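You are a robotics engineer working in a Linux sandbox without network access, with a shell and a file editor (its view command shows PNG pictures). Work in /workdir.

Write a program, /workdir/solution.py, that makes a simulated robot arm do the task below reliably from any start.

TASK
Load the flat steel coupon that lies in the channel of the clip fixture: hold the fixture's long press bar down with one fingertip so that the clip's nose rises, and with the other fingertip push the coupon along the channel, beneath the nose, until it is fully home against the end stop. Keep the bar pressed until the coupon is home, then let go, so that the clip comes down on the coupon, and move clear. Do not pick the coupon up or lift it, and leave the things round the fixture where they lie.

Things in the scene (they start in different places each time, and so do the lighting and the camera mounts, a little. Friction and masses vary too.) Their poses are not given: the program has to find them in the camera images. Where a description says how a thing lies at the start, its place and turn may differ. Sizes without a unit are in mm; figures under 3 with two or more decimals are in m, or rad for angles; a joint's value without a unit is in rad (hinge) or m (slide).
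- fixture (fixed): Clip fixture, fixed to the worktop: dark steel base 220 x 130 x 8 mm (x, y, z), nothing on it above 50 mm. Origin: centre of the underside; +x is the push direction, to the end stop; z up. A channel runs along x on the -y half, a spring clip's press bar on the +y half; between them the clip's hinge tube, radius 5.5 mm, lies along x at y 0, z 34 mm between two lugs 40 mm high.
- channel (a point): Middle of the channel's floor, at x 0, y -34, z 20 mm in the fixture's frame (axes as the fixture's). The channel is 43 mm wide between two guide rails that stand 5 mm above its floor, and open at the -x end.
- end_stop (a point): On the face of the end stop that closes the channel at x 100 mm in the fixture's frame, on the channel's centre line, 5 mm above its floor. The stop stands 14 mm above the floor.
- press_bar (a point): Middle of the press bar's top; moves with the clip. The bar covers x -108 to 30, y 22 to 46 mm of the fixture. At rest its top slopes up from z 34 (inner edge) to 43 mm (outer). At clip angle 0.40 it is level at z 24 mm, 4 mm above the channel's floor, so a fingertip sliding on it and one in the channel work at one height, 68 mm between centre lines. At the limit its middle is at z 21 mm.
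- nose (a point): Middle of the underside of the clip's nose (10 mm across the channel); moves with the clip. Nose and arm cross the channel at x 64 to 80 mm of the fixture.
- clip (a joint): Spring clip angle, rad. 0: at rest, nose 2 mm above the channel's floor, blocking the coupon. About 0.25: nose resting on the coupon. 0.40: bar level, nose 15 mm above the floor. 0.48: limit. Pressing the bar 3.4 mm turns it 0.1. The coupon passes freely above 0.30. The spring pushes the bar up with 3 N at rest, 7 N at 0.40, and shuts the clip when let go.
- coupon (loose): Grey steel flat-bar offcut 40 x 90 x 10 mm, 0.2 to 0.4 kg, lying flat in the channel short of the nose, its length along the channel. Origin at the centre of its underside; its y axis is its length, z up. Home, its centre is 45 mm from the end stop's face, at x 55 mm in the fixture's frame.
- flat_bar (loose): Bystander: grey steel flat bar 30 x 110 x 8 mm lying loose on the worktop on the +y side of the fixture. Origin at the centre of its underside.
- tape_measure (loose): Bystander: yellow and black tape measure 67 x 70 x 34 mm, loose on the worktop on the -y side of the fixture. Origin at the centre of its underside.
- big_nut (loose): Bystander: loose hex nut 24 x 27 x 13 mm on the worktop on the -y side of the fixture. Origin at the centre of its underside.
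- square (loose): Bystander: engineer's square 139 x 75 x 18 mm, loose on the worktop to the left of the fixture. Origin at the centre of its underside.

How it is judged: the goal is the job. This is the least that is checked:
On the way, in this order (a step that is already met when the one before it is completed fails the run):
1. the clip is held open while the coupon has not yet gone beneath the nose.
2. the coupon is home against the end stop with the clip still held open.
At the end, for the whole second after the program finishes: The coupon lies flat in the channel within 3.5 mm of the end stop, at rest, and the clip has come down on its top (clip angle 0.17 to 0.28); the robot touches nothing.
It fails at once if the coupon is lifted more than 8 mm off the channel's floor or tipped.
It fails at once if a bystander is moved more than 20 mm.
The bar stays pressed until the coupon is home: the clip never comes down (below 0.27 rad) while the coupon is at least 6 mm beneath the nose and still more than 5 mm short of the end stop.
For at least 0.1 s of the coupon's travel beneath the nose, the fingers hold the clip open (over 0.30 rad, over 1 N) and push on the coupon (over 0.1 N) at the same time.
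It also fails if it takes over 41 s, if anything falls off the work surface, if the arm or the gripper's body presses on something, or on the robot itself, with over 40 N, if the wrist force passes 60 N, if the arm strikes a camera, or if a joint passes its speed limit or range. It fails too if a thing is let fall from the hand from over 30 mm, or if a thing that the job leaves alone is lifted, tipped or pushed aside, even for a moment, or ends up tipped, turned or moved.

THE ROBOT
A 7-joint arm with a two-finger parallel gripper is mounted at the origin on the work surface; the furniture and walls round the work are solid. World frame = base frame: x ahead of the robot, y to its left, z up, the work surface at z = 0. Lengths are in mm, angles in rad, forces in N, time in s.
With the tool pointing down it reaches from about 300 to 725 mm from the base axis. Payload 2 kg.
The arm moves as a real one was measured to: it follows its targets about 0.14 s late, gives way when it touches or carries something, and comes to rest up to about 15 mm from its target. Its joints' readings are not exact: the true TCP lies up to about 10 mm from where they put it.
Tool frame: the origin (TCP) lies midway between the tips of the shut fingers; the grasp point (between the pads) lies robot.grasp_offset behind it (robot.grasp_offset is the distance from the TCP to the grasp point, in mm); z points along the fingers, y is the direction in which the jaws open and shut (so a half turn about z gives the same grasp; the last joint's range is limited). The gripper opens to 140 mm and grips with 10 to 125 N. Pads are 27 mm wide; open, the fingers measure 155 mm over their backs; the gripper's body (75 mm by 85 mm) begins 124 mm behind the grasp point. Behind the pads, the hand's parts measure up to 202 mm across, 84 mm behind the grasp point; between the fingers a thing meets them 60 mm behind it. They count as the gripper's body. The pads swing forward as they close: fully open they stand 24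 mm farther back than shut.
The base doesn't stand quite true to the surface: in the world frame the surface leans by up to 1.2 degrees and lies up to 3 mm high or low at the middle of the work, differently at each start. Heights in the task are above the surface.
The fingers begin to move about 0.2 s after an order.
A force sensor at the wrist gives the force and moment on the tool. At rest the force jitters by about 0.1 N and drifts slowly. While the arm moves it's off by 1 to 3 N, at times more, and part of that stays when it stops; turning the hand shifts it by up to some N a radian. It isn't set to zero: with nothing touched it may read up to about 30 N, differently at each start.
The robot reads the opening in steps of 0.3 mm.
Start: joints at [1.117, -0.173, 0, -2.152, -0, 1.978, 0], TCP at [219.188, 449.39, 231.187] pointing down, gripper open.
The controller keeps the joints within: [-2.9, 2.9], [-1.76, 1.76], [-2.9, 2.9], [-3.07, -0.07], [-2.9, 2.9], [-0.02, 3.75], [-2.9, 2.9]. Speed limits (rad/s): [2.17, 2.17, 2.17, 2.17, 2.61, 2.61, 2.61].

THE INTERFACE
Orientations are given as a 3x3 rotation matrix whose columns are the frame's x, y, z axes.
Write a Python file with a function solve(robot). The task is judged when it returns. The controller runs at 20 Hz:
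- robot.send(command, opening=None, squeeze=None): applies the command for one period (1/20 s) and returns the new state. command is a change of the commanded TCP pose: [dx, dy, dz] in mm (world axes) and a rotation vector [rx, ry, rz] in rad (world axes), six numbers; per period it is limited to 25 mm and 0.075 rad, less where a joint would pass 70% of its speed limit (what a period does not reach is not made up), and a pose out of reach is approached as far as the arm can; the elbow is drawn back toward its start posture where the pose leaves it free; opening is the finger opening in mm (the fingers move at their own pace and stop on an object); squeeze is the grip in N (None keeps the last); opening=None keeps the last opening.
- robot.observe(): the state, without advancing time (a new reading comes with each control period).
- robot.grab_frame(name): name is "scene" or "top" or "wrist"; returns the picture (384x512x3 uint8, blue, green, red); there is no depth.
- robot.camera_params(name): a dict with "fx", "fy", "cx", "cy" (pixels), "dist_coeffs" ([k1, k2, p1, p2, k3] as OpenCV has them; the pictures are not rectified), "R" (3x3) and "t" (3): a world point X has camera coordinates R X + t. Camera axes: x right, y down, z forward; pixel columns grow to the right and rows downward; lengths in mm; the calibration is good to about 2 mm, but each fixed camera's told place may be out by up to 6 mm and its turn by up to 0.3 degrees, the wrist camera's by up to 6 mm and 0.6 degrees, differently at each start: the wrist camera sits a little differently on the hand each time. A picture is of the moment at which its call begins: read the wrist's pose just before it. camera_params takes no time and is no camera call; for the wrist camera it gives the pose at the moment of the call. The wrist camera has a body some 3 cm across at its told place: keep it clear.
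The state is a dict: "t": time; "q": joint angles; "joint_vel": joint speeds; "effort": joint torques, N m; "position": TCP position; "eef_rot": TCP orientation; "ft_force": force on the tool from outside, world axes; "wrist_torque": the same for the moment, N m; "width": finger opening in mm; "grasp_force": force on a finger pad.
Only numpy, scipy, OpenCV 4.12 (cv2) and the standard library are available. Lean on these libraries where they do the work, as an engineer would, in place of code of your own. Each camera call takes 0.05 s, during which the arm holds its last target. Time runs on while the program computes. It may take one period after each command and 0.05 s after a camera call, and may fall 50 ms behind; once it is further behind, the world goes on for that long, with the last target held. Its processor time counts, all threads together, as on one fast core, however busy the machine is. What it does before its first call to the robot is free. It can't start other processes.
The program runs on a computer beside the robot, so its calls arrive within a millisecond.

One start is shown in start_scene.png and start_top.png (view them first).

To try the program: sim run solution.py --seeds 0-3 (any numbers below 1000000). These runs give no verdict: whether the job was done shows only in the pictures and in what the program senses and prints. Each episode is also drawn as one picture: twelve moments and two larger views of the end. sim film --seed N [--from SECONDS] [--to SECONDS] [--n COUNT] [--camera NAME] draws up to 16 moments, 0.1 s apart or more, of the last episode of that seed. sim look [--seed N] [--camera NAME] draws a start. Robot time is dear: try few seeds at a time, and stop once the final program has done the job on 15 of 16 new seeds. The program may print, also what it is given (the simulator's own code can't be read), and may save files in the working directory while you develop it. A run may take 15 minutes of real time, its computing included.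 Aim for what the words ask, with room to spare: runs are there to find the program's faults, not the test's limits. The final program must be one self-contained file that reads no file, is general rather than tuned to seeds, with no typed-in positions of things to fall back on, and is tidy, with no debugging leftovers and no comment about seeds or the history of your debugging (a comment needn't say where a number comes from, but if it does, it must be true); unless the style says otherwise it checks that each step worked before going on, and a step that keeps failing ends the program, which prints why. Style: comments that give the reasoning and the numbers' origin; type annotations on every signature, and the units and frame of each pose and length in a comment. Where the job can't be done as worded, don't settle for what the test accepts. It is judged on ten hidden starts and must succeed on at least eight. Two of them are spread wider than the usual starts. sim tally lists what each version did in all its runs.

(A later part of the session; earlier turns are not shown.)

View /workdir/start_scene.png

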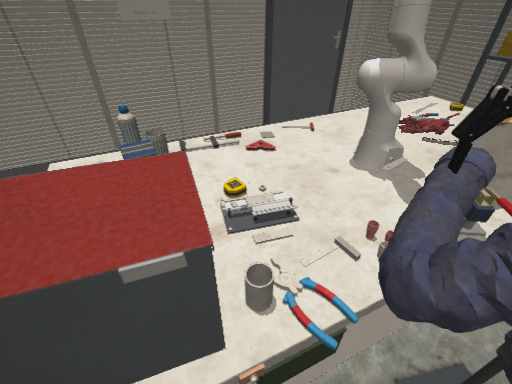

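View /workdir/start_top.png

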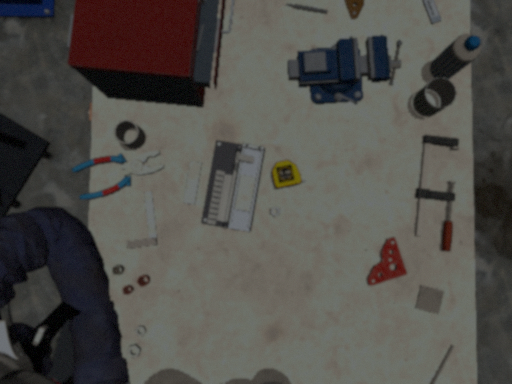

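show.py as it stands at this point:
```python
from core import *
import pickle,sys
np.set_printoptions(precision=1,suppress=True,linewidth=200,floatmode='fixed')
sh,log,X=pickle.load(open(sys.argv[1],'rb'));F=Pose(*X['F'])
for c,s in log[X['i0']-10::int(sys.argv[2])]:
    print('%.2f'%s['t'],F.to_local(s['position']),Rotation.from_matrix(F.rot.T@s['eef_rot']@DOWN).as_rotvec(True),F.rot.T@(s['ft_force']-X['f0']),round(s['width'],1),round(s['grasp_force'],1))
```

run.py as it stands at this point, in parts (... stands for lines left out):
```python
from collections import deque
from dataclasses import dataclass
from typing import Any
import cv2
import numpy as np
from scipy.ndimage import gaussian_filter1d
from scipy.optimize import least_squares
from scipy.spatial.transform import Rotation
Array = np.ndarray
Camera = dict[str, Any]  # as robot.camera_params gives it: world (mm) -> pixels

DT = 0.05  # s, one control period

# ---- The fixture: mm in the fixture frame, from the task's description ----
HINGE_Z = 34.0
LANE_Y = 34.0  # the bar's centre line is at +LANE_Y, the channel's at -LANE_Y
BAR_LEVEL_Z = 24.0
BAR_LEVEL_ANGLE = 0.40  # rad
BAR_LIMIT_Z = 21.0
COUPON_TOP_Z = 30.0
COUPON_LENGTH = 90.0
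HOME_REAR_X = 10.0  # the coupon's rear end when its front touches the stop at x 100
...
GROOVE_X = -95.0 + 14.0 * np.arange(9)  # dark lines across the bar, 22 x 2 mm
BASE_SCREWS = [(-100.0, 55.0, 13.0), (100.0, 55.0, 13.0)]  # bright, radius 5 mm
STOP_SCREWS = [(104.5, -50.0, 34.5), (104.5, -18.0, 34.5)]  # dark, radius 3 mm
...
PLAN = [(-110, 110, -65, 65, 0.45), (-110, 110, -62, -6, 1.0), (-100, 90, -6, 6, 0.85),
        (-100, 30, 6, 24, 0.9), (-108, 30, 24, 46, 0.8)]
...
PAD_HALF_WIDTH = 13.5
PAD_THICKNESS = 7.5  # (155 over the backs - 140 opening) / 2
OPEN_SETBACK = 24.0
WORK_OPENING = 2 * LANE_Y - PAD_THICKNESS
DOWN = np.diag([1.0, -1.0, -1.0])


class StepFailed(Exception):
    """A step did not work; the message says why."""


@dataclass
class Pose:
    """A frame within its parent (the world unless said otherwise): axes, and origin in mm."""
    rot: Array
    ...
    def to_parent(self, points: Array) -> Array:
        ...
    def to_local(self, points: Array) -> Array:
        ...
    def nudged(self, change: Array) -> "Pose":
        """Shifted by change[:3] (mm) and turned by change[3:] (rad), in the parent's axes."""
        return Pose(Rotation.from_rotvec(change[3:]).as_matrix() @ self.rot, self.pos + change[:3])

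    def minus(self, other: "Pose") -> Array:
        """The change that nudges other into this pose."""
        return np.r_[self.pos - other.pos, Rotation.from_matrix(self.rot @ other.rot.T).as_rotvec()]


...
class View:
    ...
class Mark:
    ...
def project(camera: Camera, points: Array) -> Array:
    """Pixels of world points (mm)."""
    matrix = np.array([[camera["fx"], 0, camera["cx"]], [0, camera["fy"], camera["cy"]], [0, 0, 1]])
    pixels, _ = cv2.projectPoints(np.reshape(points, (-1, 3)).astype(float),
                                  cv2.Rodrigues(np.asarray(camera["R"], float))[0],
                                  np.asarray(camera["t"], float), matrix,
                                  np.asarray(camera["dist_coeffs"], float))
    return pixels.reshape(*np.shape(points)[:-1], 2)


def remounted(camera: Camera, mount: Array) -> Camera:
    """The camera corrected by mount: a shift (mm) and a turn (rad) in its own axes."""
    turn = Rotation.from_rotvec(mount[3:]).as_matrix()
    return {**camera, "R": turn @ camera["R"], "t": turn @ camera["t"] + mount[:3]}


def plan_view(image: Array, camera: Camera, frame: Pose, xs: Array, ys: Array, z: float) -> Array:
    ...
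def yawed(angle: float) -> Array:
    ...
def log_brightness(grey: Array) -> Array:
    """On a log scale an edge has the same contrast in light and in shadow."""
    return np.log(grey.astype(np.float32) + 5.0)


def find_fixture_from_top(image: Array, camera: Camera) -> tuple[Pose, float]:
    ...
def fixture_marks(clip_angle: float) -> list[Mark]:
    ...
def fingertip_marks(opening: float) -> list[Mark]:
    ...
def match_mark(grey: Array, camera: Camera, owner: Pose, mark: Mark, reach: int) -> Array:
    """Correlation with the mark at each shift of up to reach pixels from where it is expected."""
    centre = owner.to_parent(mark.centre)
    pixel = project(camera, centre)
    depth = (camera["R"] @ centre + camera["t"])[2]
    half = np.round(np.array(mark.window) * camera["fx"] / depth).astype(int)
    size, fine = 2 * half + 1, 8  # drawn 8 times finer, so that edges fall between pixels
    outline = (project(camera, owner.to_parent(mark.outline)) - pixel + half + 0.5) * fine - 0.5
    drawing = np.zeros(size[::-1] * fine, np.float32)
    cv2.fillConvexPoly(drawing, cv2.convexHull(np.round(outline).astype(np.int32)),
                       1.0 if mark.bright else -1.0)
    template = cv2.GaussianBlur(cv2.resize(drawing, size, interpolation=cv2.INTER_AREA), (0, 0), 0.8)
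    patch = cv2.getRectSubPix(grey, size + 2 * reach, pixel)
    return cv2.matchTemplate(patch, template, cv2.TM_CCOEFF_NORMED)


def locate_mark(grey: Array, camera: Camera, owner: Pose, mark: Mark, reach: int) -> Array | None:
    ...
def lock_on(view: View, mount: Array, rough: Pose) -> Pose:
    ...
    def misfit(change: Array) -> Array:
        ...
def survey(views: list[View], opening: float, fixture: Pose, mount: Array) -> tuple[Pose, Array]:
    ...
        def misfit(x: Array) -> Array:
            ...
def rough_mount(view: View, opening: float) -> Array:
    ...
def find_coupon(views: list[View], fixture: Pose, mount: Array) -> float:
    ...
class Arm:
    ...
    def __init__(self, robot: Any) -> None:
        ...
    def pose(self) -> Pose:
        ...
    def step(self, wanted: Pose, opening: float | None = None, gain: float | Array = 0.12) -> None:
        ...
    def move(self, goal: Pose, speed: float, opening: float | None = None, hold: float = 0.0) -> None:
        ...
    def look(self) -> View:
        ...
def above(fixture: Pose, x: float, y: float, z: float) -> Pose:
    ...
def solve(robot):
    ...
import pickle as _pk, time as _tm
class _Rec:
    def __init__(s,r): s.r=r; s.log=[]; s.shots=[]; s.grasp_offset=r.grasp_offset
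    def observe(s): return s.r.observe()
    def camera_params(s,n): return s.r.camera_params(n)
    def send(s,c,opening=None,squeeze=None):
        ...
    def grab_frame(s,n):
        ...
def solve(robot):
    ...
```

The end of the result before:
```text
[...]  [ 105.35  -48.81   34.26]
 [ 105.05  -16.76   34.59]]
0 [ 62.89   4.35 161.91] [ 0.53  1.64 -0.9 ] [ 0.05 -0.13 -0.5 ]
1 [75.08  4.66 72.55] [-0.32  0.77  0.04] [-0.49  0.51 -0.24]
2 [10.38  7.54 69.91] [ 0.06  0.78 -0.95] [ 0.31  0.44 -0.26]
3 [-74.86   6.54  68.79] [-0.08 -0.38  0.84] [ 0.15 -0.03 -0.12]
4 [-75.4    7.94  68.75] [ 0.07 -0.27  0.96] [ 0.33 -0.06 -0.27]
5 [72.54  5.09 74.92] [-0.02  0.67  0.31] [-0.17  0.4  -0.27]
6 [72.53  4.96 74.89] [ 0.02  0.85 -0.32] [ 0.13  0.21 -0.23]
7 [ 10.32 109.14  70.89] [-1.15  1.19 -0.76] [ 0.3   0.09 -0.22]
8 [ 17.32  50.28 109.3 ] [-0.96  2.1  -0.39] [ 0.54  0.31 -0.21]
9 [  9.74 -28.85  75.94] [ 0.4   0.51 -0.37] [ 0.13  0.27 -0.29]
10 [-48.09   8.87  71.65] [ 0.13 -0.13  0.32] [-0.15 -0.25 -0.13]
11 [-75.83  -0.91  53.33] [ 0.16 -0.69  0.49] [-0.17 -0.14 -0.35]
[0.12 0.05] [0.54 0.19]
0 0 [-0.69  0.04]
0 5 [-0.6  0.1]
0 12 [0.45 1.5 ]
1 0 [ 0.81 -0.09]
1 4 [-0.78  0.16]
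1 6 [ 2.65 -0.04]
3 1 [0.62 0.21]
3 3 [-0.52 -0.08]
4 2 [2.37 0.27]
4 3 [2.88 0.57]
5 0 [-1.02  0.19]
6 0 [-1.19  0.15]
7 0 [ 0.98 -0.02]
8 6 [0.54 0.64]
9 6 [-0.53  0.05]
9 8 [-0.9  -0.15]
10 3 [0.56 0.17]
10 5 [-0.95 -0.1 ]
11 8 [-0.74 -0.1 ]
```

```bash
cd /workdir; cat > solution.py <<'E'
"""Load the coupon into the clip fixture.

The fingers are opened so that one tip lies over the press bar and the other over the channel.
Lowering the hand then opens the clip, and sliding it along the fixture pushes the coupon home.

1. The top camera finds the fixture to a couple of centimetres.
2. Wrist pictures of its grooves and screws, and of the robot's own fingertips, place it relative
   to the fingers to about a millimetre, and show where the coupon lies.
3. The hand presses the bar; the height at which the spring is met sets the depth.
4. The hand slides until the coupon stalls on the end stop, eases back and rises.
5. The wrist camera checks the coupon and the clip.

Lengths are in mm, angles in rad, forces in N, times in s.
"""
from collections import deque
from dataclasses import dataclass
from typing import Any

import cv2
import numpy as np
from scipy.ndimage import gaussian_filter1d
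from scipy.optimize import least_squares
from scipy.spatial.transform import Rotation

Array = np.ndarray
Camera = dict[str, Any]  # as robot.camera_params gives it: from world points (mm) to pixels

DT = 0.05  # s, one control period
LAST_START = 23.0  # s; loading and checking take up to 17 s of the 41 s allowed

# The fixture, from the task's description: mm in the fixture frame.
HINGE_Z = 34.0
LANE_Y = 34.0  # the bar's centre line is at +LANE_Y, the channel's at -LANE_Y
FLOOR_Z = 20.0
COUPON_TOP_Z = 30.0
BAR_LEVEL_Z = 24.0
BAR_LEVEL_ANGLE = 0.40  # rad, the clip angle at which the bar is level
HOME_REAR_X = 10.0  # rear end of the 90 mm coupon when it touches the stop at x 100

# Its markings, triangulated from wrist pictures: mm in the fixture frame.
GROOVES = [(-95.0 + 14.0 * i, 32.7, BAR_LEVEL_Z) for i in range(9)]  # dark, 2 x 21; bar level
BASE_SCREWS = [(-100.0, 55.0, 11.0), (100.0, 55.0, 11.0)]  # bright, radius 4.7
STOP_SCREWS = [(105.0, -50.0, 34.4), (105.0, -18.0, 34.4)]  # dark, radius 3
# Its look from above: x0, x1, y0, y1 (mm, fixture frame) and rough brightness, the worktop's
# being 1, of the base, channel, hinge tube, lever plate and bar.
PLAN = [(-110, 110, -65, 65, 0.45), (-110, 110, -62, -6, 1.0), (-100, 90, -6, 6, 0.85),
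        (-100, 30, 6, 24, 0.9), (-108, 30, 24, 46, 0.8)]

# The hand, from the robot's description: mm in the tool frame.
PAD_HALF_WIDTH = 13.5
PAD_THICKNESS = 7.5  # (155 over the backs - 140 opening) / 2
FULL_OPENING = 140.0
FULL_SETBACK = 24.0  # how far the tips stand behind the TCP when fully open
WORK_OPENING = 2 * LANE_Y - PAD_THICKNESS  # puts each tip on its lane's centre line
WORK_SETBACK = 3.0  # the same at WORK_OPENING, for tips swinging on links some 100 mm long

# Fingertip heights, mm in the fixture frame.
HOVER_Z = 52.0  # nothing on the fixture stands above 50
PRESS_Z = 23.0  # clip at 0.43 rad: 4 mm lower than it must be, 2 above its limit, 3 above the floor
# TCP places for the wrist pictures, mm in the fixture frame. They differ along x so that the
# hand's shadow falls elsewhere in each, and along y to show the fixture's lean.
VIEWPOINTS = [(-12.0, 35.0, 100.0), (15.0, -20.0, 80.0), (-45.0, 10.0, 72.0)]

MAX_FORCE = 30.0  # N, half the wrist's limit; the job takes about 15


class StepFailed(Exception):
    """A step did not work; the message says why."""


@dataclass
class Pose:
    """A frame within its parent, normally the world: its axes, and its origin in mm."""
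    rot: Array
    pos: Array

    def to_parent(self, points: Array) -> Array:
        return np.asarray(points) @ self.rot.T + self.pos

    def to_local(self, points: Array) -> Array:
        return (np.asarray(points) - self.pos) @ self.rot

    def nudged(self, change: Array) -> "Pose":
        """Shifted by change[:3] (mm) and turned by change[3:] (rad), in the parent's axes."""
        return Pose(Rotation.from_rotvec(change[3:]).as_matrix() @ self.rot, self.pos + change[:3])

    def minus(self, other: "Pose") -> Array:
        """The change that nudges other into this pose."""
        return np.r_[self.pos - other.pos, Rotation.from_matrix(self.rot @ other.rot.T).as_rotvec()]


@dataclass
class View:
    """A wrist picture, taken with the fingers fully open."""
    grey: Array
    camera: Camera
    tool: Pose  # the TCP in the world, as the joints read


@dataclass
class Mark:
    """A small convex patch that stands out from its surroundings."""
    centre: Array  # mm in its owner's frame
    outline: Array  # mm in its owner's frame
    bright: bool
    window: tuple[float, float]  # mm, half the template's width and height in the picture
    scatter: tuple[float, float]  # pixels, how well it is located across and down the picture


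@dataclass
class Survey:
    """What the wrist camera has found out."""
    fixture: Pose  # in the world as the joints read it
    mount: Array  # correction to the camera's told pose: shift (mm), turn (rad), in its own axes
    clip_angle: float = 0.0  # rad
    coupon_rear: float = np.nan  # x of the coupon's rear end, mm in the fixture frame


# ---------------------------------------------------------------- seeing


def project(camera: Camera, points: Array) -> Array:
    """Pixels of world points (mm)."""
    matrix = np.array([[camera["fx"], 0, camera["cx"]], [0, camera["fy"], camera["cy"]], [0, 0, 1]])
    pixels, _ = cv2.projectPoints(np.reshape(points, (-1, 3)), cv2.Rodrigues(camera["R"])[0],
                                  camera["t"], matrix, camera["dist_coeffs"])
    return pixels.reshape(*np.shape(points)[:-1], 2)


def depth_of(camera: Camera, point: Array) -> float:
    """Distance (mm) of a world point (mm) along the camera's axis."""
    return float((camera["R"] @ point + camera["t"])[2])


def remounted(camera: Camera, mount: Array) -> Camera:
    """The camera corrected by mount: a shift (mm) and a turn (rad) in its own axes."""
    turn = Rotation.from_rotvec(mount[3:]).as_matrix()
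    return {**camera, "R": turn @ camera["R"], "t": turn @ camera["t"] + mount[:3]}


def resample(image: Array, camera: Camera, points: Array) -> Array:
    """The picture's values at a grid of world points (mm)."""
    pixels = project(camera, points).astype(np.float32)
    return cv2.remap(image, pixels, None, cv2.INTER_LINEAR, borderMode=cv2.BORDER_REPLICATE)


def grid(xs: Array, ys: Array, z: float | Array) -> Array:
    """Points (mm) with rows along ys and columns along xs; z may differ from column to column."""
    return np.stack(np.broadcast_arrays(xs[None, :], ys[:, None], z), axis=-1)


def log_brightness(grey: Array) -> Array:
    """On a log scale an edge has the same contrast in light and in shadow."""
    return np.log(grey.astype(np.float32) + 5.0)


def find_fixture(robot: Any) -> Pose:
    """Rough world pose of the fixture: where its PLAN best matches the top picture."""
    cell, half = 4.0, 36  # mm; cells, enough for the base's 128 mm half diagonal and a margin
    xs, ys = np.arange(140.0, 920.0, cell), np.arange(-560.0, 560.0, cell)  # mm, world
    image = np.mean([robot.grab_frame("top").max(axis=2) for _ in range(2)], axis=0)
    worktop = resample(cv2.GaussianBlur(log_brightness(image), (0, 0), 0.7),
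                       robot.camera_params("top"), grid(xs, ys, 15.0))
    u, v = np.meshgrid(*[np.arange(-half, half + 1) * cell] * 2)
    found = []
    for yaw in np.radians(np.arange(-180, 180, 2)):
        x, y = np.cos(yaw) * u + np.sin(yaw) * v, np.cos(yaw) * v - np.sin(yaw) * u
        plan = np.zeros(u.shape, np.float32)
        for x0, x1, y0, y1, brightness in PLAN:
            plan[(x > x0) & (x < x1) & (y > y0) & (y < y1)] = np.log(brightness)
        plan = cv2.GaussianBlur(plan, (0, 0), 0.7)
        match = cv2.matchTemplate(worktop, plan, cv2.TM_CCOEFF_NORMED)
        _, score, _, (column, row) = cv2.minMaxLoc(match)
        found.append((score, xs[column + half], ys[row + half], yaw))
    score, x, y, yaw = max(found)
    print(f"top camera: fixture at ({x:.0f}, {y:.0f}) mm, {yaw:.2f} rad, match {score:.2f}")
    if score < 0.68:  # the fixture scores 0.8 to 0.9, other things on the bench up to 0.66
        raise StepFailed("nothing in the top picture looks like the fixture")
    return Pose(Rotation.from_euler("z", yaw).as_matrix(), np.array([x, y, 0.0]))


def fixture_marks(clip_angle: float) -> list[Mark]:
    """The grooves and screws in the fixture frame, with the clip at clip_angle (rad)."""
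    hinge = np.array([0.0, 0.0, HINGE_Z])
    clip = Pose(Rotation.from_euler("x", BAR_LEVEL_ANGLE - clip_angle).as_matrix(), hinge)
    line = np.array([[-1, -10.5, 0], [1, -10.5, 0], [1, 10.5, 0], [-1, 10.5, 0]])
    turn = np.linspace(0, 2 * np.pi, 16, endpoint=False)
    disc = np.stack([np.cos(turn), np.sin(turn), np.zeros(16)], axis=1)
    return ([Mark(clip.to_parent(c), clip.to_parent(c + line), False, (12, 4), (0.5, 0.15))
             for c in GROOVES - hinge]
            + [Mark(c, c + 4.7 * disc, True, (6, 6), (0.3, 0.2)) for c in np.array(BASE_SCREWS)]
            + [Mark(c, c + 3.0 * disc, False, (5, 4), (0.2, 0.2)) for c in np.array(STOP_SCREWS)])


def fingertip_marks() -> list[Mark]:
    """The black pads' inner corners nearest the camera, in the tool frame, fingers fully open."""
    marks = []
    for side in (-1, 1):
        corner = np.array([-PAD_HALF_WIDTH, side * FULL_OPENING / 2, -FULL_SETBACK])
        pad = [[x, side * y, z] for x in (0, 2 * PAD_HALF_WIDTH)
               for y in (0, PAD_THICKNESS) for z in (0, -30)]
        marks.append(Mark(corner, corner + pad, False, (5, 5), (0.3, 0.3)))
    return marks


def match_mark(image: Array, camera: Camera, owner: Pose, mark: Mark, reach: int) -> Array:
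    """Correlation with the mark at each shift of up to reach pixels from where it is expected."""
    centre = owner.to_parent(mark.centre)
    pixel = project(camera, centre)
    half = np.round(np.array(mark.window) * camera["fx"] / depth_of(camera, centre)).astype(int)
    size, fine = 2 * half + 1, 8  # drawn 8 times finer, so that edges can fall within a pixel
    outline = (project(camera, owner.to_parent(mark.outline)) - pixel + half + 0.5) * fine - 0.5
    drawing = np.zeros(size[::-1] * fine, np.float32)
    cv2.fillConvexPoly(drawing, cv2.convexHull(np.round(outline).astype(np.int32)),
                       1.0 if mark.bright else -1.0)
    template = cv2.resize(drawing, size, interpolation=cv2.INTER_AREA)
    template = cv2.GaussianBlur(template, (0, 0), 0.8)  # the lens is about this soft
    patch = cv2.getRectSubPix(image, size + 2 * reach, pixel)
    return cv2.matchTemplate(patch, template, cv2.TM_CCOEFF_NORMED)


def locate_mark(image: Array, camera: Camera, owner: Pose, mark: Mark, reach: int) -> Array | None:
    """The pixel of the mark's centre, or None if it is hidden or cut by a shadow's edge."""
    match = match_mark(image, camera, owner, mark, reach)
    _, score, _, (u, v) = cv2.minMaxLoc(match)
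    if score < 0.72 or not (0 < u < 2 * reach and 0 < v < 2 * reach):
        return None
    vertex = [0.5 * (a - c) / (a - 2 * b + c - 1e-9)
              for a, b, c in (match[v, u - 1:u + 2], match[v - 1:v + 2, u])]
    return project(camera, owner.to_parent(mark.centre)) + [u - reach, v - reach] + vertex


def rough_mount(view: View) -> Array:
    """The camera correction (see Survey.mount) that puts the fingertips where they are seen."""
    silhouette = np.minimum(view.grey, 45)  # the fingers are darker than this, the rest is not
    shifts = []
    for mark in fingertip_marks():
        # 6 mm and 0.6 degrees on the mount move a tip by up to 12 pixels.
        pixel = locate_mark(silhouette, view.camera, view.tool, mark, 18)
        if pixel is not None:
            corner = view.tool.to_parent(mark.centre)
            shifts.append((pixel - project(view.camera, corner))
                          * depth_of(view.camera, corner) / view.camera["fx"])
    if not shifts:
        raise StepFailed("the wrist camera does not see the fingertips")
    return np.r_[np.mean(shifts, axis=0), np.zeros(4)]


def lock_on(view: View, rough: Pose) -> Survey:
    """Search near rough (world) for all the marks at once, as one groove looks like the next."""
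    mount = rough_mount(view)
    camera, image = remounted(view.camera, mount), log_brightness(view.grey)
    reach = 36  # pixels, some 38 mm: more than the top camera's and the joints' errors together
    slack = 12  # pixels by which a change of yaw and height may move one mark
    marks = fixture_marks(0.0)
    centres = np.array([mark.centre for mark in marks])
    expected = project(camera, rough.to_parent(centres))
    matches = [match_mark(image, camera, rough, mark, reach + slack).clip(0) ** 2 for mark in marks]
    found = []
    for yaw in np.radians(np.arange(-5.0, 5.1, 1.0)):
        for height in np.arange(-20.0, 20.1, 4.0):
            pose = rough.nudged(np.array([0, 0, height, 0, 0, yaw]))
            moved = project(camera, pose.to_parent(centres)) - expected
            starts = (np.round(moved).astype(int) + slack).clip(0, 2 * slack)
            total = sum(match[v:v + 2 * reach + 1, u:u + 2 * reach + 1]
                        for match, (u, v) in zip(matches, starts))
            _, score, _, shift = cv2.minMaxLoc(total)
            found.append((score, expected + moved + shift - reach))
    _, pixels = max(found, key=lambda entry: entry[0])

    def placed(x: Array) -> Pose:
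        return rough.nudged(np.r_[x[:3], 0, 0, x[3]])

    def misfit(x: Array) -> Array:
        return (project(camera, placed(x).to_parent(centres)) - pixels).ravel()

    return Survey(placed(least_squares(misfit, np.zeros(4), x_scale="jac").x), mount)


def refine(views: list[View], guess: Survey, angle_doubt: float) -> Survey:
    """Fit the fixture's pose, the camera's mount and the clip angle to all views together.

    angle_doubt (rad) is how far the clip may be from guess.clip_angle.
    """
    marks, tips = fixture_marks(guess.clip_angle), fingertip_marks()
    scatter = np.array([mark.scatter for mark in marks + tips])
    sightings = []
    for view in views:
        camera, image = remounted(view.camera, guess.mount), log_brightness(view.grey)
        pixels = ([locate_mark(image, camera, guess.fixture, mark, 5) for mark in marks]
                  + [locate_mark(view.grey, camera, view.tool, tip, 6) for tip in tips])
        sightings.append([(np.nan, np.nan) if pixel is None else pixel for pixel in pixels])
    seen = np.isfinite(sightings)
    if seen[:, :len(marks)].mean() < 0.35 or not seen[:, len(marks):].any():
        raise StepFailed("the wrist pictures show too little of the fixture or the fingertips")

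    # x: change of the fixture's pose (6), mount (6), clip angle (1), each view's shift (3 each).
    def pixel_errors(x: Array) -> Array:
        fixture = guess.fixture.nudged(x[:6])
        centres = fixture.to_parent([mark.centre for mark in fixture_marks(x[12])])
        pixels = [project(remounted(view.camera, x[6:12]),
                          np.vstack([centres + shift, view.tool.to_parent([t.centre for t in tips])]))
                  for view, shift in zip(views, x[13:].reshape(-1, 3))]
        return ((np.array(pixels) - sightings) / scatter)[seen]

    def misfit(x: Array) -> Array:
        # Stray sightings count little. The mount and the lean are held near zero by about their
        # stated spreads; the joints' readings agree from view to view to about 0.6 mm.
        errors = pixel_errors(x)
        lean = guess.fixture.nudged(x[:6]).rot[:2, 2]
        return np.r_[np.arcsinh(errors), x[6:9] / 4.0, x[9:12] / 0.006, lean / 0.012,
                     (x[12] - guess.clip_angle) / angle_doubt, x[13:] / 0.6]

    start = np.r_[np.zeros(6), guess.mount, guess.clip_angle, np.zeros(3 * len(views))]
    x = least_squares(misfit, start, x_scale="jac", ftol=1e-3, max_nfev=25).x
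    if np.median(np.abs(pixel_errors(x))) > 2.0:
        raise StepFailed("the marks in the wrist pictures do not fit the fixture")
    return Survey(guess.fixture.nudged(x[:6]), x[6:12], float(x[12]))


def find_coupon(views: list[View], survey: Survey) -> float:
    """x (mm, fixture frame) of the coupon's rear end: the straight step from light floor to dark.

    The hand's shadow has such edges too, but they lie elsewhere in each view.
    """
    step = 0.5
    xs = np.arange(-100.0, HOME_REAR_X + 8.0, step)
    ys = -LANE_Y + np.arange(-15.0, 15.1, 2.0)
    falls = []
    for view in views:
        camera = remounted(view.camera, survey.mount)
        camera_x = survey.fixture.to_local(-camera["R"].T @ camera["t"])[0]
        # From behind, the coupon's outline is the foot of its rear face; otherwise its top edge.
        points = survey.fixture.to_parent(grid(xs, ys, np.where(xs > camera_x, FLOOR_Z, COUPON_TOP_Z)))
        strip = resample(log_brightness(view.grey), camera, points)
        fall = -gaussian_filter1d(strip, 1.2 / step, axis=1, order=1) / step
        falls.append(np.median(fall, axis=0))
    # A geometric mean is large only where every view shows the step; 0.002 is about the noise.
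    score = np.exp(np.log(np.clip(falls, 0.002, None)).mean(axis=0))
    if score.max() < 0.006:
        raise StepFailed("the wrist camera does not see the coupon in the channel")
    return float(xs[score.argmax()])


# ---------------------------------------------------------------- moving


class Arm:
    """Leads the TCP through world poses, and trims away the offset at which the arm would settle."""

    def __init__(self, robot: Any) -> None:
        self.robot = robot
        self.state = robot.observe()
        self.sent = self.pose  # the controller's target
        self.wanted = deque([self.pose] * 3, maxlen=3)  # the arm follows some three periods late
        self.trim = np.zeros(6)  # mm and rad in world axes, added to the wanted pose
        self.force_zero = np.array(self.state["ft_force"])

    @property
    def pose(self) -> Pose:
        """The TCP in the world, as the joints read."""
        return Pose(np.array(self.state["eef_rot"]), np.array(self.state["position"]))

    @property
    def force(self) -> Array:
        """N on the tool in world axes, since the last zeroing."""
        return self.state["ft_force"] - self.force_zero

    def step(self, wanted: Pose, gain: float = 0.15, opening: float | None = None,
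             soft_axis: Array | None = None) -> None:
        """One period toward wanted (world). Along soft_axis (world) the arm is left to give way."""
        self.wanted.append(wanted)
        change = wanted.nudged(self.trim).minus(self.sent)
        self.state = self.robot.send(change, opening=opening)
        self.sent = self.sent.nudged(change)
        error = self.wanted[0].minus(self.pose)
        if soft_axis is not None:
            error[:3] -= soft_axis * (soft_axis @ error[:3])
        self.trim += gain * error

    def move(self, goal: Pose, speed: float, hold: float = 0.0, opening: float | None = None) -> None:
        """Go straight to goal (world) at a mean speed in mm/s, then settle for hold seconds."""
        start = self.wanted[-1]
        change = goal.minus(start)
        seconds = max(np.linalg.norm(change[:3]) / speed, np.linalg.norm(change[3:]) / 0.7, 0.4)
        for u in np.linspace(0, 1, round(seconds / DT) + 1)[1:]:
            # A low gain, since most of the error on the move is lag that will go by itself.
            self.step(start.nudged(change * u * u * (3 - 2 * u)), 0.04, opening)
        for _ in range(round(hold / DT)):
            self.step(goal, opening=opening)

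    def zero_force(self) -> None:
        readings = []
        for _ in range(5):
            self.step(self.wanted[-1])
            readings.append(self.state["ft_force"])
        self.force_zero = np.mean(readings, axis=0)

    def look(self) -> View:
        self.state = self.robot.observe()
        camera = self.robot.camera_params("wrist")
        grey = cv2.cvtColor(self.robot.grab_frame("wrist"), cv2.COLOR_BGR2GRAY)
        return View(grey.astype(np.float32), camera, self.pose)


def over(fixture: Pose, x: float, y: float, z: float) -> Pose:
    """World pose of a TCP at x, y, z (mm, fixture frame), pointing down, jaws across the fixture."""
    return Pose(fixture.rot @ np.diag([1.0, -1.0, -1.0]), fixture.to_parent(np.array([x, y, z])))


def tips_at(fixture: Pose, x: float, z: float) -> Pose:
    """World pose of the TCP with the tips on their lanes at x and height z (mm, fixture frame)."""
    return over(fixture, x, 0.0, z - WORK_SETBACK)


def tips_in(fixture: Pose, arm: Arm) -> Array:
    """The point midway between the tips at WORK_OPENING, mm in the fixture frame."""
    return fixture.to_local(arm.pose.to_parent(np.array([0.0, 0.0, -WORK_SETBACK])))


# ---------------------------------------------------------------- the job


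def look_from(arm: Arm, fixture: Pose, viewpoint: tuple[float, float, float]) -> View:
    """A picture from a viewpoint (mm, fixture frame), with the arm all but at rest."""
    arm.move(over(fixture, *viewpoint), 120.0, hold=0.45, opening=FULL_OPENING)
    return arm.look()


def inspect(arm: Arm, guess: Survey, angle_doubt: float, views: list[View]) -> Survey:
    """Complete views from the remaining VIEWPOINTS, and measure the fixture, clip and coupon."""
    views = views + [look_from(arm, guess.fixture, point) for point in VIEWPOINTS[len(views):]]
    survey = refine(views, guess, angle_doubt)
    survey.coupon_rear = find_coupon(views, survey)
    print(f"wrist camera: coupon {HOME_REAR_X - survey.coupon_rear:.1f} mm from the stop, "
          f"clip at {survey.clip_angle:.2f} rad")
    return survey


def first_survey(arm: Arm, rough: Pose) -> Survey:
    """Travel to the fixture, known roughly in the world, and measure it."""
    # A person's arm lies below the start pose: rise, cross high, and come down over the fixture.
    arm.move(arm.wanted[-1].nudged(np.array([0, 0, 40.0, 0, 0, 0])), 100.0)
    arm.move(over(rough, *VIEWPOINTS[0][:2], 250.0), 280.0)
    for tries_left in (1, 0):
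        view = look_from(arm, rough, VIEWPOINTS[0])
        try:
            return inspect(arm, refine([view], lock_on(view, rough), 0.002), 0.002, [view])
        except StepFailed as failure:
            if not tries_left:
                raise
            print(f"looking again: {failure}")
            rough = rough.nudged(np.array([-15.0, 0, 0, 0, 0, 0]))  # moves the shadows too


def bar_force(tip_z: Array, resting_angle: float) -> Array:
    """The spring's push (N) on a tip at heights tip_z (mm, fixture frame) on the bar's lane."""
    angles = np.linspace(BAR_LEVEL_ANGLE, resting_angle, 20)
    slope = BAR_LEVEL_ANGLE - angles
    # The sloping bar meets the pad's outer edge. The spring gives 3 N at rest and 7 N at 0.40.
    heights = (HINGE_Z + (LANE_Y + PAD_THICKNESS / 2) * np.tan(slope)
               - (HINGE_Z - BAR_LEVEL_Z) / np.cos(slope))
    return np.interp(tip_z, np.r_[heights, heights[-1] + 0.5], np.r_[3.0 + 10.0 * angles, 0.0])


def press_bar(arm: Arm, survey: Survey, x: float) -> float:
    """Press the bar at x; returns the tips' height to keep (both mm, fixture frame)."""
    fixture = survey.fixture
    arm.move(tips_at(fixture, x, HOVER_Z), 70.0, hold=0.6, opening=WORK_OPENING)
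    arm.zero_force()
    heights, forces = [], []
    for z in np.r_[np.arange(HOVER_Z, PRESS_Z + 1.0, -0.9), [PRESS_Z + 1.0] * 10]:
        arm.step(tips_at(fixture, x, z))
        heights.append(tips_in(fixture, arm)[2])
        forces.append(arm.force @ fixture.rot[:, 2])
        if forces[-1] > 18.0:  # over twice what the spring gives
            raise StepFailed(f"a finger met something solid at a height of {heights[-1]:.0f} mm")
    if np.mean(forces[-5:]) < 3.0:
        raise StepFailed("the bar's spring was not felt")
    # The spring's preload makes a sharp step in the force, which shows the bar's true height.
    offsets = np.arange(-5.0, 5.01, 0.1)
    offset = offsets[np.argmin([np.var(forces - bar_force(heights - o, survey.clip_angle))
                                for o in offsets])]
    z = PRESS_Z + offset
    for _ in range(30):
        arm.step(tips_at(fixture, x, z))
        if tips_in(fixture, arm)[2] < z + 1.0:
            print(f"bar pressed with {forces[-1]:.1f} N, met {offset:+.1f} mm from where it was seen")
            return z
    raise StepFailed("the bar does not go down far enough")


def push_home(arm: Arm, fixture: Pose, x: float, z: float) -> None:
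    """Slide at height z from x (mm, fixture frame) until the coupon is hard against the stop."""
    along = fixture.rot[:, 0]
    home = HOME_REAR_X - PAD_HALF_WIDTH
    # The arm is a spring of about 0.5 N/mm along the push. When the tips stand for 0.5 s while
    # the target runs on by 15 mm, they push some 6 N harder than it took to slide the coupon.
    recent = deque([-np.inf], maxlen=11)
    for target in np.arange(x, home + 90.0, 30.0 * DT):
        arm.step(tips_at(fixture, target, z), 0.2, soft_axis=along)
        tips = tips_in(fixture, arm)
        recent.append(tips[0])
        pushing = -arm.force @ along
        if tips[0] > home - 4.0 and recent[-1] - recent[0] < 0.6:
            print(f"stop met with {pushing:.1f} N, {tips[0] - home:+.1f} mm from where it was seen")
            return
        if tips[0] > home + 7.0:
            raise StepFailed("the finger passed the coupon's home without feeling the stop")
        if np.linalg.norm(arm.force) > MAX_FORCE:
            break
    raise StepFailed(f"the coupon stuck {home - recent[-1]:.0f} mm short of the stop")


def let_go(arm: Arm, fixture: Pose) -> None:
    """Take the finger off the coupon with the bar still down, so as not to drag it up; then rise."""
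    along = fixture.rot[:, 0]
    x, _, z = fixture.to_local(arm.wanted[-1].pos) + [0.0, 0.0, WORK_SETBACK]
    start = tips_in(fixture, arm)[0]
    while tips_in(fixture, arm)[0] > start - 1.5 and x > start - 25.0:
        x -= 60.0 * DT
        arm.step(tips_at(fixture, x, z), 0.2, soft_axis=along)
    # Slowly, so that the clip is lowered onto the coupon and does not snap onto it.
    for height in np.arange(z, HOVER_Z + 8.0, 30.0 * DT):
        arm.step(tips_at(fixture, x, height), soft_axis=along)


def load(arm: Arm, survey: Survey) -> None:
    """One press, push and release."""
    # Land 12 mm behind the coupon, but with most of the pad on the bar, which begins at x -108.
    x = max(survey.coupon_rear - PAD_HALF_WIDTH - 12.0, min(-100.0, survey.coupon_rear - 18.0))
    try:
        push_home(arm, survey.fixture, x, press_bar(arm, survey, x))
    except StepFailed as failure:
        print(f"loading broken off: {failure}")
    let_go(arm, survey.fixture)


def is_loaded(survey: Survey) -> bool:
    """The coupon is home and the clip on it (0.25 rad), within what the pictures can tell."""
    return HOME_REAR_X - survey.coupon_rear < 2.5 and 0.12 < survey.clip_angle < 0.36


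def solve(robot: Any) -> None:
    try:
        rough = find_fixture(robot)
        arm = Arm(robot)
        survey = first_survey(arm, rough)
        while not is_loaded(survey):
            if arm.state["t"] > LAST_START:
                raise StepFailed("the coupon is not loaded and there is no time for another try")
            load(arm, survey)
            survey = inspect(arm, Survey(survey.fixture, survey.mount, 0.25), 0.3, [])
        print("done: the coupon is home under the clip")
    except StepFailed as failure:
        print(f"stopped: {failure}")
E
cat >> rec.py <<'E'
_pb=press_bar
def press_bar(arm,sv,x):
    _X.setdefault('F',(sv.fixture.rot,sv.fixture.pos)); _X.setdefault('m',sv.mount); _X.setdefault('i0',len(arm.robot.log)+20)
    print('  F',sv.fixture.pos,Rotation.from_matrix(sv.fixture.rot).as_euler('xyz',True),sv.mount[:3],np.degrees(sv.mount[3:]),'t',round(arm.state['t'],1))
    try: return _pb(arm,sv,x)
    finally: _X.setdefault('f0',arm.force_zero)
_ph=push_home
def push_home(arm,F,x,z):
    i=len(arm.robot.log)
    try: _ph(arm,F,x,z)
    finally:
        L=[s for c,s in arm.robot.log[i:]]; P=F.to_local(np.array([s['position'] for s in L]))+[0,0,3-z]; f=(np.array([s['ft_force'] for s in L])-arm.force_zero)@F.rot
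        print('  push y',P[:,1].min().round(1),P[:,1].max().round(1),'dz',P[:,2].min().round(1),P[:,2].max().round(1),'fz',f[:,2].min().round(1),f[:,2].max().round(1),'t',round(arm.state['t'],1))
E
cat solution.py rec.py > run.py; sim run run.py --seeds 0-1; python3 show.py $(ls -t d/r*|head -1) 2
```

```text
seed 0: ran (20.21 s, 0.16 s of it while the program computed)
  peaks (forces smoothed over 0.04 s; joint_speed as a share of its limit): {'wrist_N': 21.91, 'joint_speed': 0.35}
  printed:
    top camera: fixture at (628, -68) mm, -0.45 rad, match 0.90
    wrist camera: coupon 49.5 mm from the stop, clip at -0.00 rad
      F [620.59 -69.41  -6.04] [ -0.67   1.08 -25.05] [ 3.19  4.27 -2.69] [ 0.11 -0.15 -0.13] t 6.7
    bar pressed with 7.8 N, met +0.1 mm from where it was seen
    stop met with 15.1 N, +1.0 mm from where it was seen
      push y -2.0 4.2 dz -1.5 0.9 fz 5.8 11.6 t 13.6
    wrist camera: coupon 0.0 mm from the stop, clip at 0.25 rad
    done: the coupon is home under the clip
    d/r36411299.pkl
seed 1: ran (22.36 s, 0.16 s of it while the program computed)
  peaks (forces smoothed over 0.04 s; joint_speed as a share of its limit): {'wrist_N': 35.61, 'joint_speed': 0.26}
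  printed:
    top camera: fixture at (512, 32) mm, 0.38 rad, match 0.86
    wrist camera: coupon 63.0 mm from the stop, clip at -0.00 rad
      F [512.18  25.58  -7.46] [ 0.05  1.56 23.2 ] [-2.91  4.15 -2.84] [ 0.26  0.03 -0.02] t 6.2
    bar pressed with 8.9 N, met +0.4 mm from where it was seen
    stop met with 24.4 N, +2.1 mm from where it was seen
      push y -2.2 3.9 dz -0.7 0.9 fz 10.6 19.1 t 15.5
    wrist camera: coupon 0.5 mm from the stop, clip at 0.25 rad
    done: the coupon is home under the clip
    d/r30962661.pkl
seed 0 drawn, picture: /workdir/pics/film_5_0.png
seed 1 drawn, picture: /workdir/pics/film_5_1.png
2 run
6.81 [-70.8   1.9  53.0] [-0.1  0.1 -1.1] [ 0.2  0.6 -2.0] 60.7 0.0
6.91 [-77.6   0.4  48.4] [-0.1  0.2 -1.3] [-0.9  0.1 -1.2] 60.4 0.0
7.01 [-81.2  -0.0  46.6] [-0.1  0.2 -1.3] [-0.3 -0.2 -0.5] 60.4 0.0
7.11 [-81.8   0.2  47.1] [-0.1  0.1 -1.1] [0.3 0.7 0.1] 60.4 0.0
7.21 [-80.9   0.4  48.4] [-0.2 -0.0 -0.7] [ 0.0 -0.1 -0.4] 60.4 0.0
7.31 [-80.1   0.6  49.3] [-0.2 -0.1 -0.4] [-0.0 -0.0  0.2] 60.4 0.0
7.41 [-79.9   0.7  49.6] [-0.2 -0.2 -0.1] [ 0.0 -0.3  0.1] 60.4 0.0
7.51 [-80.0   0.5  49.6] [-0.2 -0.2  0.1] [-0.2 -0.1  0.2] 60.4 0.0
7.61 [-80.1   0.2  49.6] [-0.3 -0.2  0.1] [ 0.1  0.2 -0.1] 60.4 0.0
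7.71 [-80.3  -0.1  49.6] [-0.3 -0.2  0.2] [ 0.4  0.0 -0.0] 60.4 0.0
7.81 [-80.4  -0.3  49.6] [-0.3 -0.2  0.2] [ 0.5  0.1 -0.0] 60.4 0.0
7.91 [-80.4  -0.4  49.6] [-0.3 -0.1  0.2] [ 0.5 -0.2 -0.0] 60.4 0.0
8.01 [-80.4  -0.5  49.6] [-0.3 -0.1  0.2] [0.3 0.1 0.1] 60.4 0.0
8.11 [-80.4  -0.5  49.7] [-0.3 -0.1  0.2] [ 0.3 -0.1 -0.1] 60.4 0.0
8.21 [-80.4  -0.5  49.4] [-0.3 -0.1  0.2] [ 0.3  0.3 -0.2] 60.4 0.0
8.31 [-80.2  -0.7  48.1] [-0.3 -0.1  0.2] [-0.1  0.6  0.7] 60.4 0.0
8.41 [-79.8  -1.1  45.2] [-0.4 -0.1  0.2] [ 0.7 -0.3  0.6] 60.4 0.0
8.51 [-79.7  -1.3  41.1] [-0.4 -0.0  0.2] [ 0.4 -0.2  0.0] 60.4 0.0
8.61 [-79.5  -1.0  36.7] [-0.3  0.1  0.1] [0.1 1.0 1.6] 60.4 1.1
8.71 [-79.5  -0.8  34.1] [-0.2  0.1  0.1] [-0.8 -0.3  3.0] 60.4 1.6
8.81 [-79.5  -0.7  33.1] [-0.1  0.1  0.1] [-0.7  0.1  3.6] 60.4 1.7
8.91 [-79.5  -0.7  32.6] [-0.0  0.1  0.1] [-1.8  0.1  3.5] 60.4 1.8
9.01 [-79.5  -0.7  31.5] [0.0 0.1 0.1] [-2.1  0.1  3.9] 60.4 2.0
9.11 [-79.4  -0.8  29.8] [0.0 0.1 0.1] [-2.2 -0.6  4.7] 60.4 2.3
9.21 [-79.4  -1.0  27.6] [0.0 0.2 0.1] [-2.4 -0.4  6.1] 60.4 2.7
9.31 [-79.4  -1.3  25.3] [0.0 0.2 0.1] [-2.6 -0.3  6.0] 60.4 3.2
9.41 [-79.4  -1.7  23.4] [-0.0  0.1  0.1] [-3.1 -0.3  6.7] 60.4 3.6
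9.51 [-79.4  -2.0  22.4] [-0.0  0.1  0.1] [-3.7 -0.9  7.7] 60.4 4.0
9.61 [-79.4  -2.0  22.3] [-0.0  0.1  0.1] [-3.9 -1.0  8.2] 60.4 4.1
9.71 [-79.4  -2.0  22.3] [-0.0  0.1  0.1] [-4.0 -1.3  8.5] 60.4 4.2
9.81 [-79.4  -2.0  22.2] [-0.0  0.1  0.1] [-4.2 -1.7  8.9] 60.4 4.4
9.91 [-79.4  -2.0  22.0] [-0.1  0.1  0.1] [-4.7 -1.9  9.1] 60.4 4.6
10.01 [-79.4  -2.0  21.9] [-0.1  0.0  0.1] [-4.7 -2.0  9.3] 60.4 4.7
10.11 [-79.4  -2.0  21.8] [-0.1 -0.0  0.1] [-5.1 -2.1  9.9] 60.4 4.8
10.21 [-79.3  -2.0  21.7] [-0.1 -0.0  0.1] [-5.0 -2.4 10.0] 60.4 4.8
10.31 [-79.3  -2.0  21.7] [-0.1 -0.0  0.1] [-5.2 -2.8  9.8] 60.4 4.9
10.41 [-79.3  -2.0  21.6] [-0.1 -0.0  0.1] [-5.2 -3.0 10.1] 60.4 5.0
10.51 [-79.3  -2.0  21.6] [-0.1 -0.0  0.1] [-5.2 -3.4 10.2] 60.4 5.0
10.61 [-79.3  -2.0  21.6] [-0.1 -0.0  0.1] [-5.4 -3.5 10.2] 60.4 5.1
10.71 [-79.3  -2.0  21.5] [-0.1 -0.0  0.1] [-5.5 -3.9 10.4] 60.4 5.2
10.81 [-79.3  -2.0  21.3] [-0.1 -0.0  0.1] [-6.0 -4.0 10.6] 60.4 5.2
10.91 [-79.3  -2.0  21.2] [-0.1 -0.0  0.1] [-5.8 -4.5 10.8] 60.4 5.3
11.01 [-79.2  -2.0  21.1] [-0.1 -0.0  0.1] [-6.8 -5.3 11.1] 60.4 5.5
11.11 [-79.2  -2.0  20.9] [-0.1 -0.0  0.1] [-7.0 -5.9 12.0] 60.4 5.7
11.21 [-79.2  -2.0  20.7] [-0.1 -0.0  0.1] [-7.9 -6.6 12.3] 60.4 5.9
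11.31 [-79.0  -2.1  20.4] [-0.1 -0.0  0.1] [-9.6 -6.7 12.7] 60.4 6.1
11.41 [-78.9  -2.1  20.3] [-0.1  0.1  0.1] [-10.9  -7.4  12.6] 60.4 6.3
11.51 [-78.5  -2.0  20.3] [-0.0  0.1  0.1] [-10.9  -6.7  12.8] 60.4 6.2
11.61 [-77.3  -1.4  20.2] [-0.0  0.2  0.3] [-11.8  -5.5  13.1] 60.4 6.4
11.71 [-75.4  -0.4  20.2] [0.0 0.3 0.5] [-12.0  -6.2  13.7] 60.4 6.8
11.81 [-73.6   0.4  20.1] [0.0 0.4 0.7] [-12.6  -5.2  14.4] 60.4 7.2
11.91 [-72.2   1.0  20.0] [0.1 0.5 0.8] [-13.1  -4.8  15.3] 60.4 7.3
12.01 [-70.8   1.6  20.0] [0.1 0.5 0.7] [-12.3  -5.4  14.3] 60.4 7.0
12.11 [-69.5   2.0  20.0] [0.2 0.5 0.6] [-13.2  -3.8  13.6] 60.4 7.0
12.21 [-67.0   2.9  19.8] [0.3 0.4 0.3] [-13.6  -3.1  15.8] 60.4 7.6
12.31 [-66.2   3.2  19.9] [0.3 0.5 0.1] [-10.5  -2.4  10.6] 60.4 5.2
12.41 [-63.9   3.9  19.7] [ 0.4  0.5 -0.1] [-17.4  -4.6  18.3] 60.4 9.0
12.51 [-63.4   3.9  19.7] [ 0.4  0.6 -0.1] [-17.3  -2.5  18.3] 60.4 9.1
12.61 [-63.3   3.8  19.7] [ 0.4  0.6 -0.1] [-17.4  -2.0  16.9] 60.4 8.4
12.71 [-63.0   3.8  19.8] [ 0.4  0.7 -0.1] [-15.5  -1.0  14.9] 60.4 7.5
12.81 [-61.3   3.8  19.8] [ 0.4  0.6 -0.1] [-16.7   0.2  16.0] 60.4 8.3
12.91 [-59.6   3.9  19.8] [0.4 0.6 0.0] [-17.1   0.3  16.8] 60.4 8.8
13.01 [-58.2   3.9  19.8] [0.4 0.5 0.1] [-18.4   0.4  17.3] 60.4 9.0
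13.11 [-56.8   3.9  19.8] [0.4 0.5 0.1] [-18.4   2.1  17.6] 60.4 9.2
13.21 [-55.5   3.8  19.8] [0.4 0.5 0.1] [-19.2   2.1  18.3] 60.4 9.5
13.31 [-54.1   3.7  19.8] [0.3 0.4 0.1] [-19.2   2.8  18.1] 60.4 9.8
13.41 [-52.7   3.5  19.8] [0.3 0.4 0.1] [-20.7   2.8  18.1] 60.4 10.1
13.51 [-51.1   3.4  19.9] [0.3 0.3 0.1] [-19.8   3.7  17.6] 60.4 9.6
13.61 [-47.5   2.9  20.0] [ 0.2  0.2 -0.1] [-16.7   2.6  14.3] 60.4 8.1
13.71 [-43.4   2.4  20.0] [ 0.2  0.1 -0.1] [-20.8   4.3  19.1] 60.4 10.3
13.81 [-41.1   2.0  20.1] [ 0.2  0.0 -0.1] [-19.6   3.5  17.4] 60.4 9.9
13.91 [-38.9   1.7  20.1] [ 0.2  0.0 -0.1] [-18.0   3.9  15.3] 60.4 8.8
14.01 [-34.2   1.0  20.3] [ 0.1 -0.2 -0.2] [-16.6   3.1  14.9] 60.4 8.2
14.11 [-30.4   0.6  20.3] [ 0.1 -0.2 -0.1] [-18.5   4.0  16.0] 60.4 8.9
14.21 [-26.2   0.1  20.4] [ 0.0 -0.3 -0.2] [-18.0   3.7  17.3] 60.4 8.9
14.31 [-23.0  -0.2  20.4] [ 0.0 -0.3 -0.1] [-16.1   3.6  14.3] 60.4 7.8
14.41 [-19.1  -0.6  20.5] [-0.0 -0.3 -0.1] [-17.6   3.9  15.3] 60.4 8.5
14.51 [-15.2  -0.9  20.5] [-0.0 -0.4 -0.1] [-17.2   3.8  14.8] 60.4 8.5
14.61 [-11.2  -1.2  20.6] [-0.0 -0.4 -0.1] [-16.5   3.1  15.4] 60.4 8.3
14.71 [-7.2 -1.4 20.6] [-0.0 -0.3 -0.1] [-16.3   2.8  14.7] 60.4 8.0
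14.81 [-3.1 -1.6 20.6] [-0.0 -0.3 -0.1] [-15.5   2.1  13.0] 60.4 7.5
14.91 [-2.1 -1.6 20.7] [ 0.0  0.1 -0.4] [-19.6   3.2  18.9] 60.4 9.6
15.01 [-1.7 -1.5 20.8] [ 0.1  0.4 -0.8] [-19.8   2.1  16.1] 60.4 9.9
15.11 [-1.6 -1.5 20.9] [ 0.1  0.7 -0.9] [-21.0   2.1  16.5] 60.4 10.5
15.21 [-1.6 -1.5 20.9] [ 0.1  0.8 -0.9] [-22.3   2.2  17.3] 60.4 11.5
15.31 [-1.5 -1.5 20.9] [ 0.1  0.9 -0.8] [-23.0   2.3  17.9] 60.4 12.4
15.41 [-1.5 -1.5 20.9] [ 0.1  0.9 -0.8] [-23.8   1.7  18.2] 60.4 13.0
15.51 [-1.4 -1.5 21.0] [ 0.0  0.9 -0.8] [-24.6   2.0  18.9] 60.4 13.7
15.61 [-1.5 -1.5 20.9] [ 0.0  0.9 -0.8] [-24.3   1.7  19.2] 60.4 13.6
15.71 [-1.5 -1.5 20.7] [ 0.0  0.9 -0.8] [-25.9   1.9  24.0] 60.4 14.7
15.81 [-1.6 -1.4 20.6] [-0.1  0.6 -0.7] [-24.4   0.9  24.6] 60.4 16.4
15.91 [-1.7 -1.4 20.5] [-0.3 -0.1 -0.6] [-21.7   1.1  23.6] 60.4 21.1
16.01 [-1.8 -1.5 20.6] [-0.5 -0.8 -0.5] [-19.2   0.6  22.8] 60.4 22.2
16.11 [-1.9 -1.4 20.7] [-0.7 -1.4 -0.4] [-17.5   0.5  21.2] 60.4 21.7
16.21 [-2.0 -1.4 20.8] [-0.7 -1.8 -0.3] [-14.6   0.9  19.5] 60.4 20.6
16.31 [-2.2 -1.3 20.7] [-0.6 -2.0 -0.3] [-12.0   1.0  18.4] 60.4 19.6
16.41 [-2.2 -1.3 20.7] [-0.5 -2.0 -0.2] [-10.7   1.0  17.7] 60.4 19.1
16.51 [-2.4 -1.3 20.6] [-0.5 -2.0 -0.2] [-9.4  1.0 17.4] 60.4 19.1
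16.61 [-2.5 -1.3 20.6] [-0.5 -2.0 -0.2] [-6.9  0.8 16.3] 60.4 18.0
16.71 [-2.7 -1.2 20.6] [-0.5 -2.0 -0.2] [-4.4  0.5 14.8] 60.4 16.9
16.81 [-2.9 -1.2 20.5] [-0.5 -1.9 -0.1] [-2.3  0.3 14.2] 60.4 15.8
16.91 [-3.0 -1.1 20.7] [-0.5 -1.9 -0.1] [ 0.1 -0.9  9.3] 60.4 11.7
17.01 [-3.5 -0.9 21.0] [-0.4 -1.7  0.4] [ 1.7 -1.0  6.0] 60.4 7.3
17.11 [-3.9 -0.3 22.3] [-0.3 -1.4  0.7] [ 2.0 -0.8  5.0] 60.4 6.4
17.21 [-4.2  0.4 24.5] [-0.1 -0.9  0.8] [ 2.3 -0.2  3.2] 60.4 4.8
17.31 [-4.5  0.9 26.8] [ 0.1 -0.4  0.8] [ 3.7 -1.1  2.7] 60.4 2.8
17.41 [-5.2  1.5 28.9] [0.3 0.1 1.0] [ 0.4 -0.6 -0.3] 60.4 0.0
17.51 [-8.7  3.0 28.8] [0.5 0.8 1.0] [ 0.9 -0.4 -0.1] 60.4 0.3
17.61 [-9.7  3.3 29.3] [0.7 1.1 1.0] [-0.1  0.4 -0.2] 60.4 0.0
17.71 [-9.3  3.2 30.8] [0.7 1.1 1.0] [ 1.2  0.5 -1.1] 60.4 0.0
17.81 [-8.0  2.7 34.8] [0.6 1.0 1.0] [ 0.5 -0.0 -0.6] 60.4 0.0
17.91 [-7.0  2.2 41.1] [0.5 0.7 1.0] [ 0.9  0.2 -0.8] 60.4 0.0
18.01 [-6.2  1.9 48.6] [0.4 0.4 1.0] [ 0.2  0.2 -0.5] 60.4 0.0
18.11 [-5.6  1.6 56.0] [0.3 0.1 0.9] [1.4 0.1 0.0] 60.4 0.0
18.21 [-6.2  2.4 62.9] [0.3 0.0 0.6] [ 0.8 -0.5 -0.6] 60.4 0.0
18.31 [-7.1  7.4 71.4] [0.3 0.1 0.4] [ 0.8 -0.6 -1.4] 82.9 0.0
18.41 [-6.3 17.0 83.3] [0.4 0.2 0.3] [ 1.2 -2.0 -0.2] 107.9 0.0
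18.51 [-4.4 27.7 96.0] [0.3 0.1 0.4] [0.0 1.3 1.4] 132.9 0.0
18.61 [ -3.1  34.7 105.1] [ 0.1 -0.2  0.5] [0.8 1.5 1.0] 139.8 0.0
18.71 [ -3.1  36.7 109.1] [ 0.1 -0.2  0.4] [ 0.2 -0.2  0.7] 139.8 0.0
18.81 [ -4.3  36.9 108.5] [ 0.1 -0.1  0.3] [ 0.6 -0.2  0.3] 139.8 0.0
18.91 [ -7.8  37.4 105.7] [0.2 0.2 0.2] [ 0.4 -0.7 -0.1] 139.8 0.0
19.06 [-12.8  37.6 101.7] [0.4 0.7 0.0] [-0.1  0.3 -0.8] 139.8 0.0
19.16 [-13.3  35.3 100.9] [ 0.3  0.6 -0.2] [-1.0  0.2 -0.7] 139.8 0.0
19.26 [-12.1  28.6 100.4] [ 0.1  0.2 -0.8] [ 0.3 -0.5 -0.0] 139.8 0.0
19.36 [-9.9 18.1 97.6] [-0.1 -0.1 -1.2] [-0.3  0.5 -0.5] 139.8 0.0
19.46 [-5.6  4.7 93.2] [-0.1 -0.3 -1.3] [ 0.2 -1.0  0.3] 139.8 0.0
19.56 [-0.4 -8.2 87.9] [-0.2 -0.2 -1.4] [ 0.6 -1.3 -0.8] 139.8 0.0
19.66 [  4.0 -16.2  82.9] [-0.1  0.0 -1.3] [-1.4 -0.5  0.1] 139.8 0.0
19.76 [  8.5 -19.7  79.4] [-0.1  0.2 -1.0] [ 0.7 -1.2  0.0] 139.8 0.0
19.86 [ 12.6 -21.4  77.7] [-0.1  0.2 -0.7] [ 0.5 -0.3 -0.6] 139.8 0.0
19.96 [ 15.6 -22.6  77.5] [-0.2  0.1 -0.4] [0.5 0.2 0.0] 139.8 0.0
20.11 [ 17.4 -23.3  78.4] [-0.2 -0.1 -0.1] [0.4 0.0 0.0] 139.8 0.0
20.21 [ 17.2 -22.7  78.1] [-0.2 -0.0 -0.1] [0.6 0.3 0.8] 139.8 0.0
20.31 [ 12.7 -20.0  75.0] [-0.1  0.4  0.0] [ 1.2 -0.7 -0.4] 139.8 0.0
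20.41 [  2.4 -14.4  70.0] [0.1 0.7 0.2] [ 0.9  0.1 -1.0] 139.8 0.0
20.51 [-11.9  -7.0  66.1] [0.3 1.0 0.3] [ 1.9  0.1 -0.0] 139.8 0.0
20.61 [-26.0   0.1  64.9] [0.4 1.0 0.5] [-1.8 -1.0 -1.2] 139.8 0.0
20.71 [-35.9   4.9  66.6] [0.4 0.9 0.6] [ 0.5 -0.1 -0.0] 139.8 0.0
20.81 [-41.8   7.7  69.4] [0.3 0.5 0.6] [-0.7 -0.1 -0.2] 139.8 0.0
20.91 [-45.4   9.4  72.0] [0.2 0.2 0.6] [-1.0 -0.5 -0.5] 139.8 0.0
21.01 [-47.3  10.3  73.7] [ 0.1 -0.0  0.7] [0.5 0.5 0.2] 139.8 0.0
```

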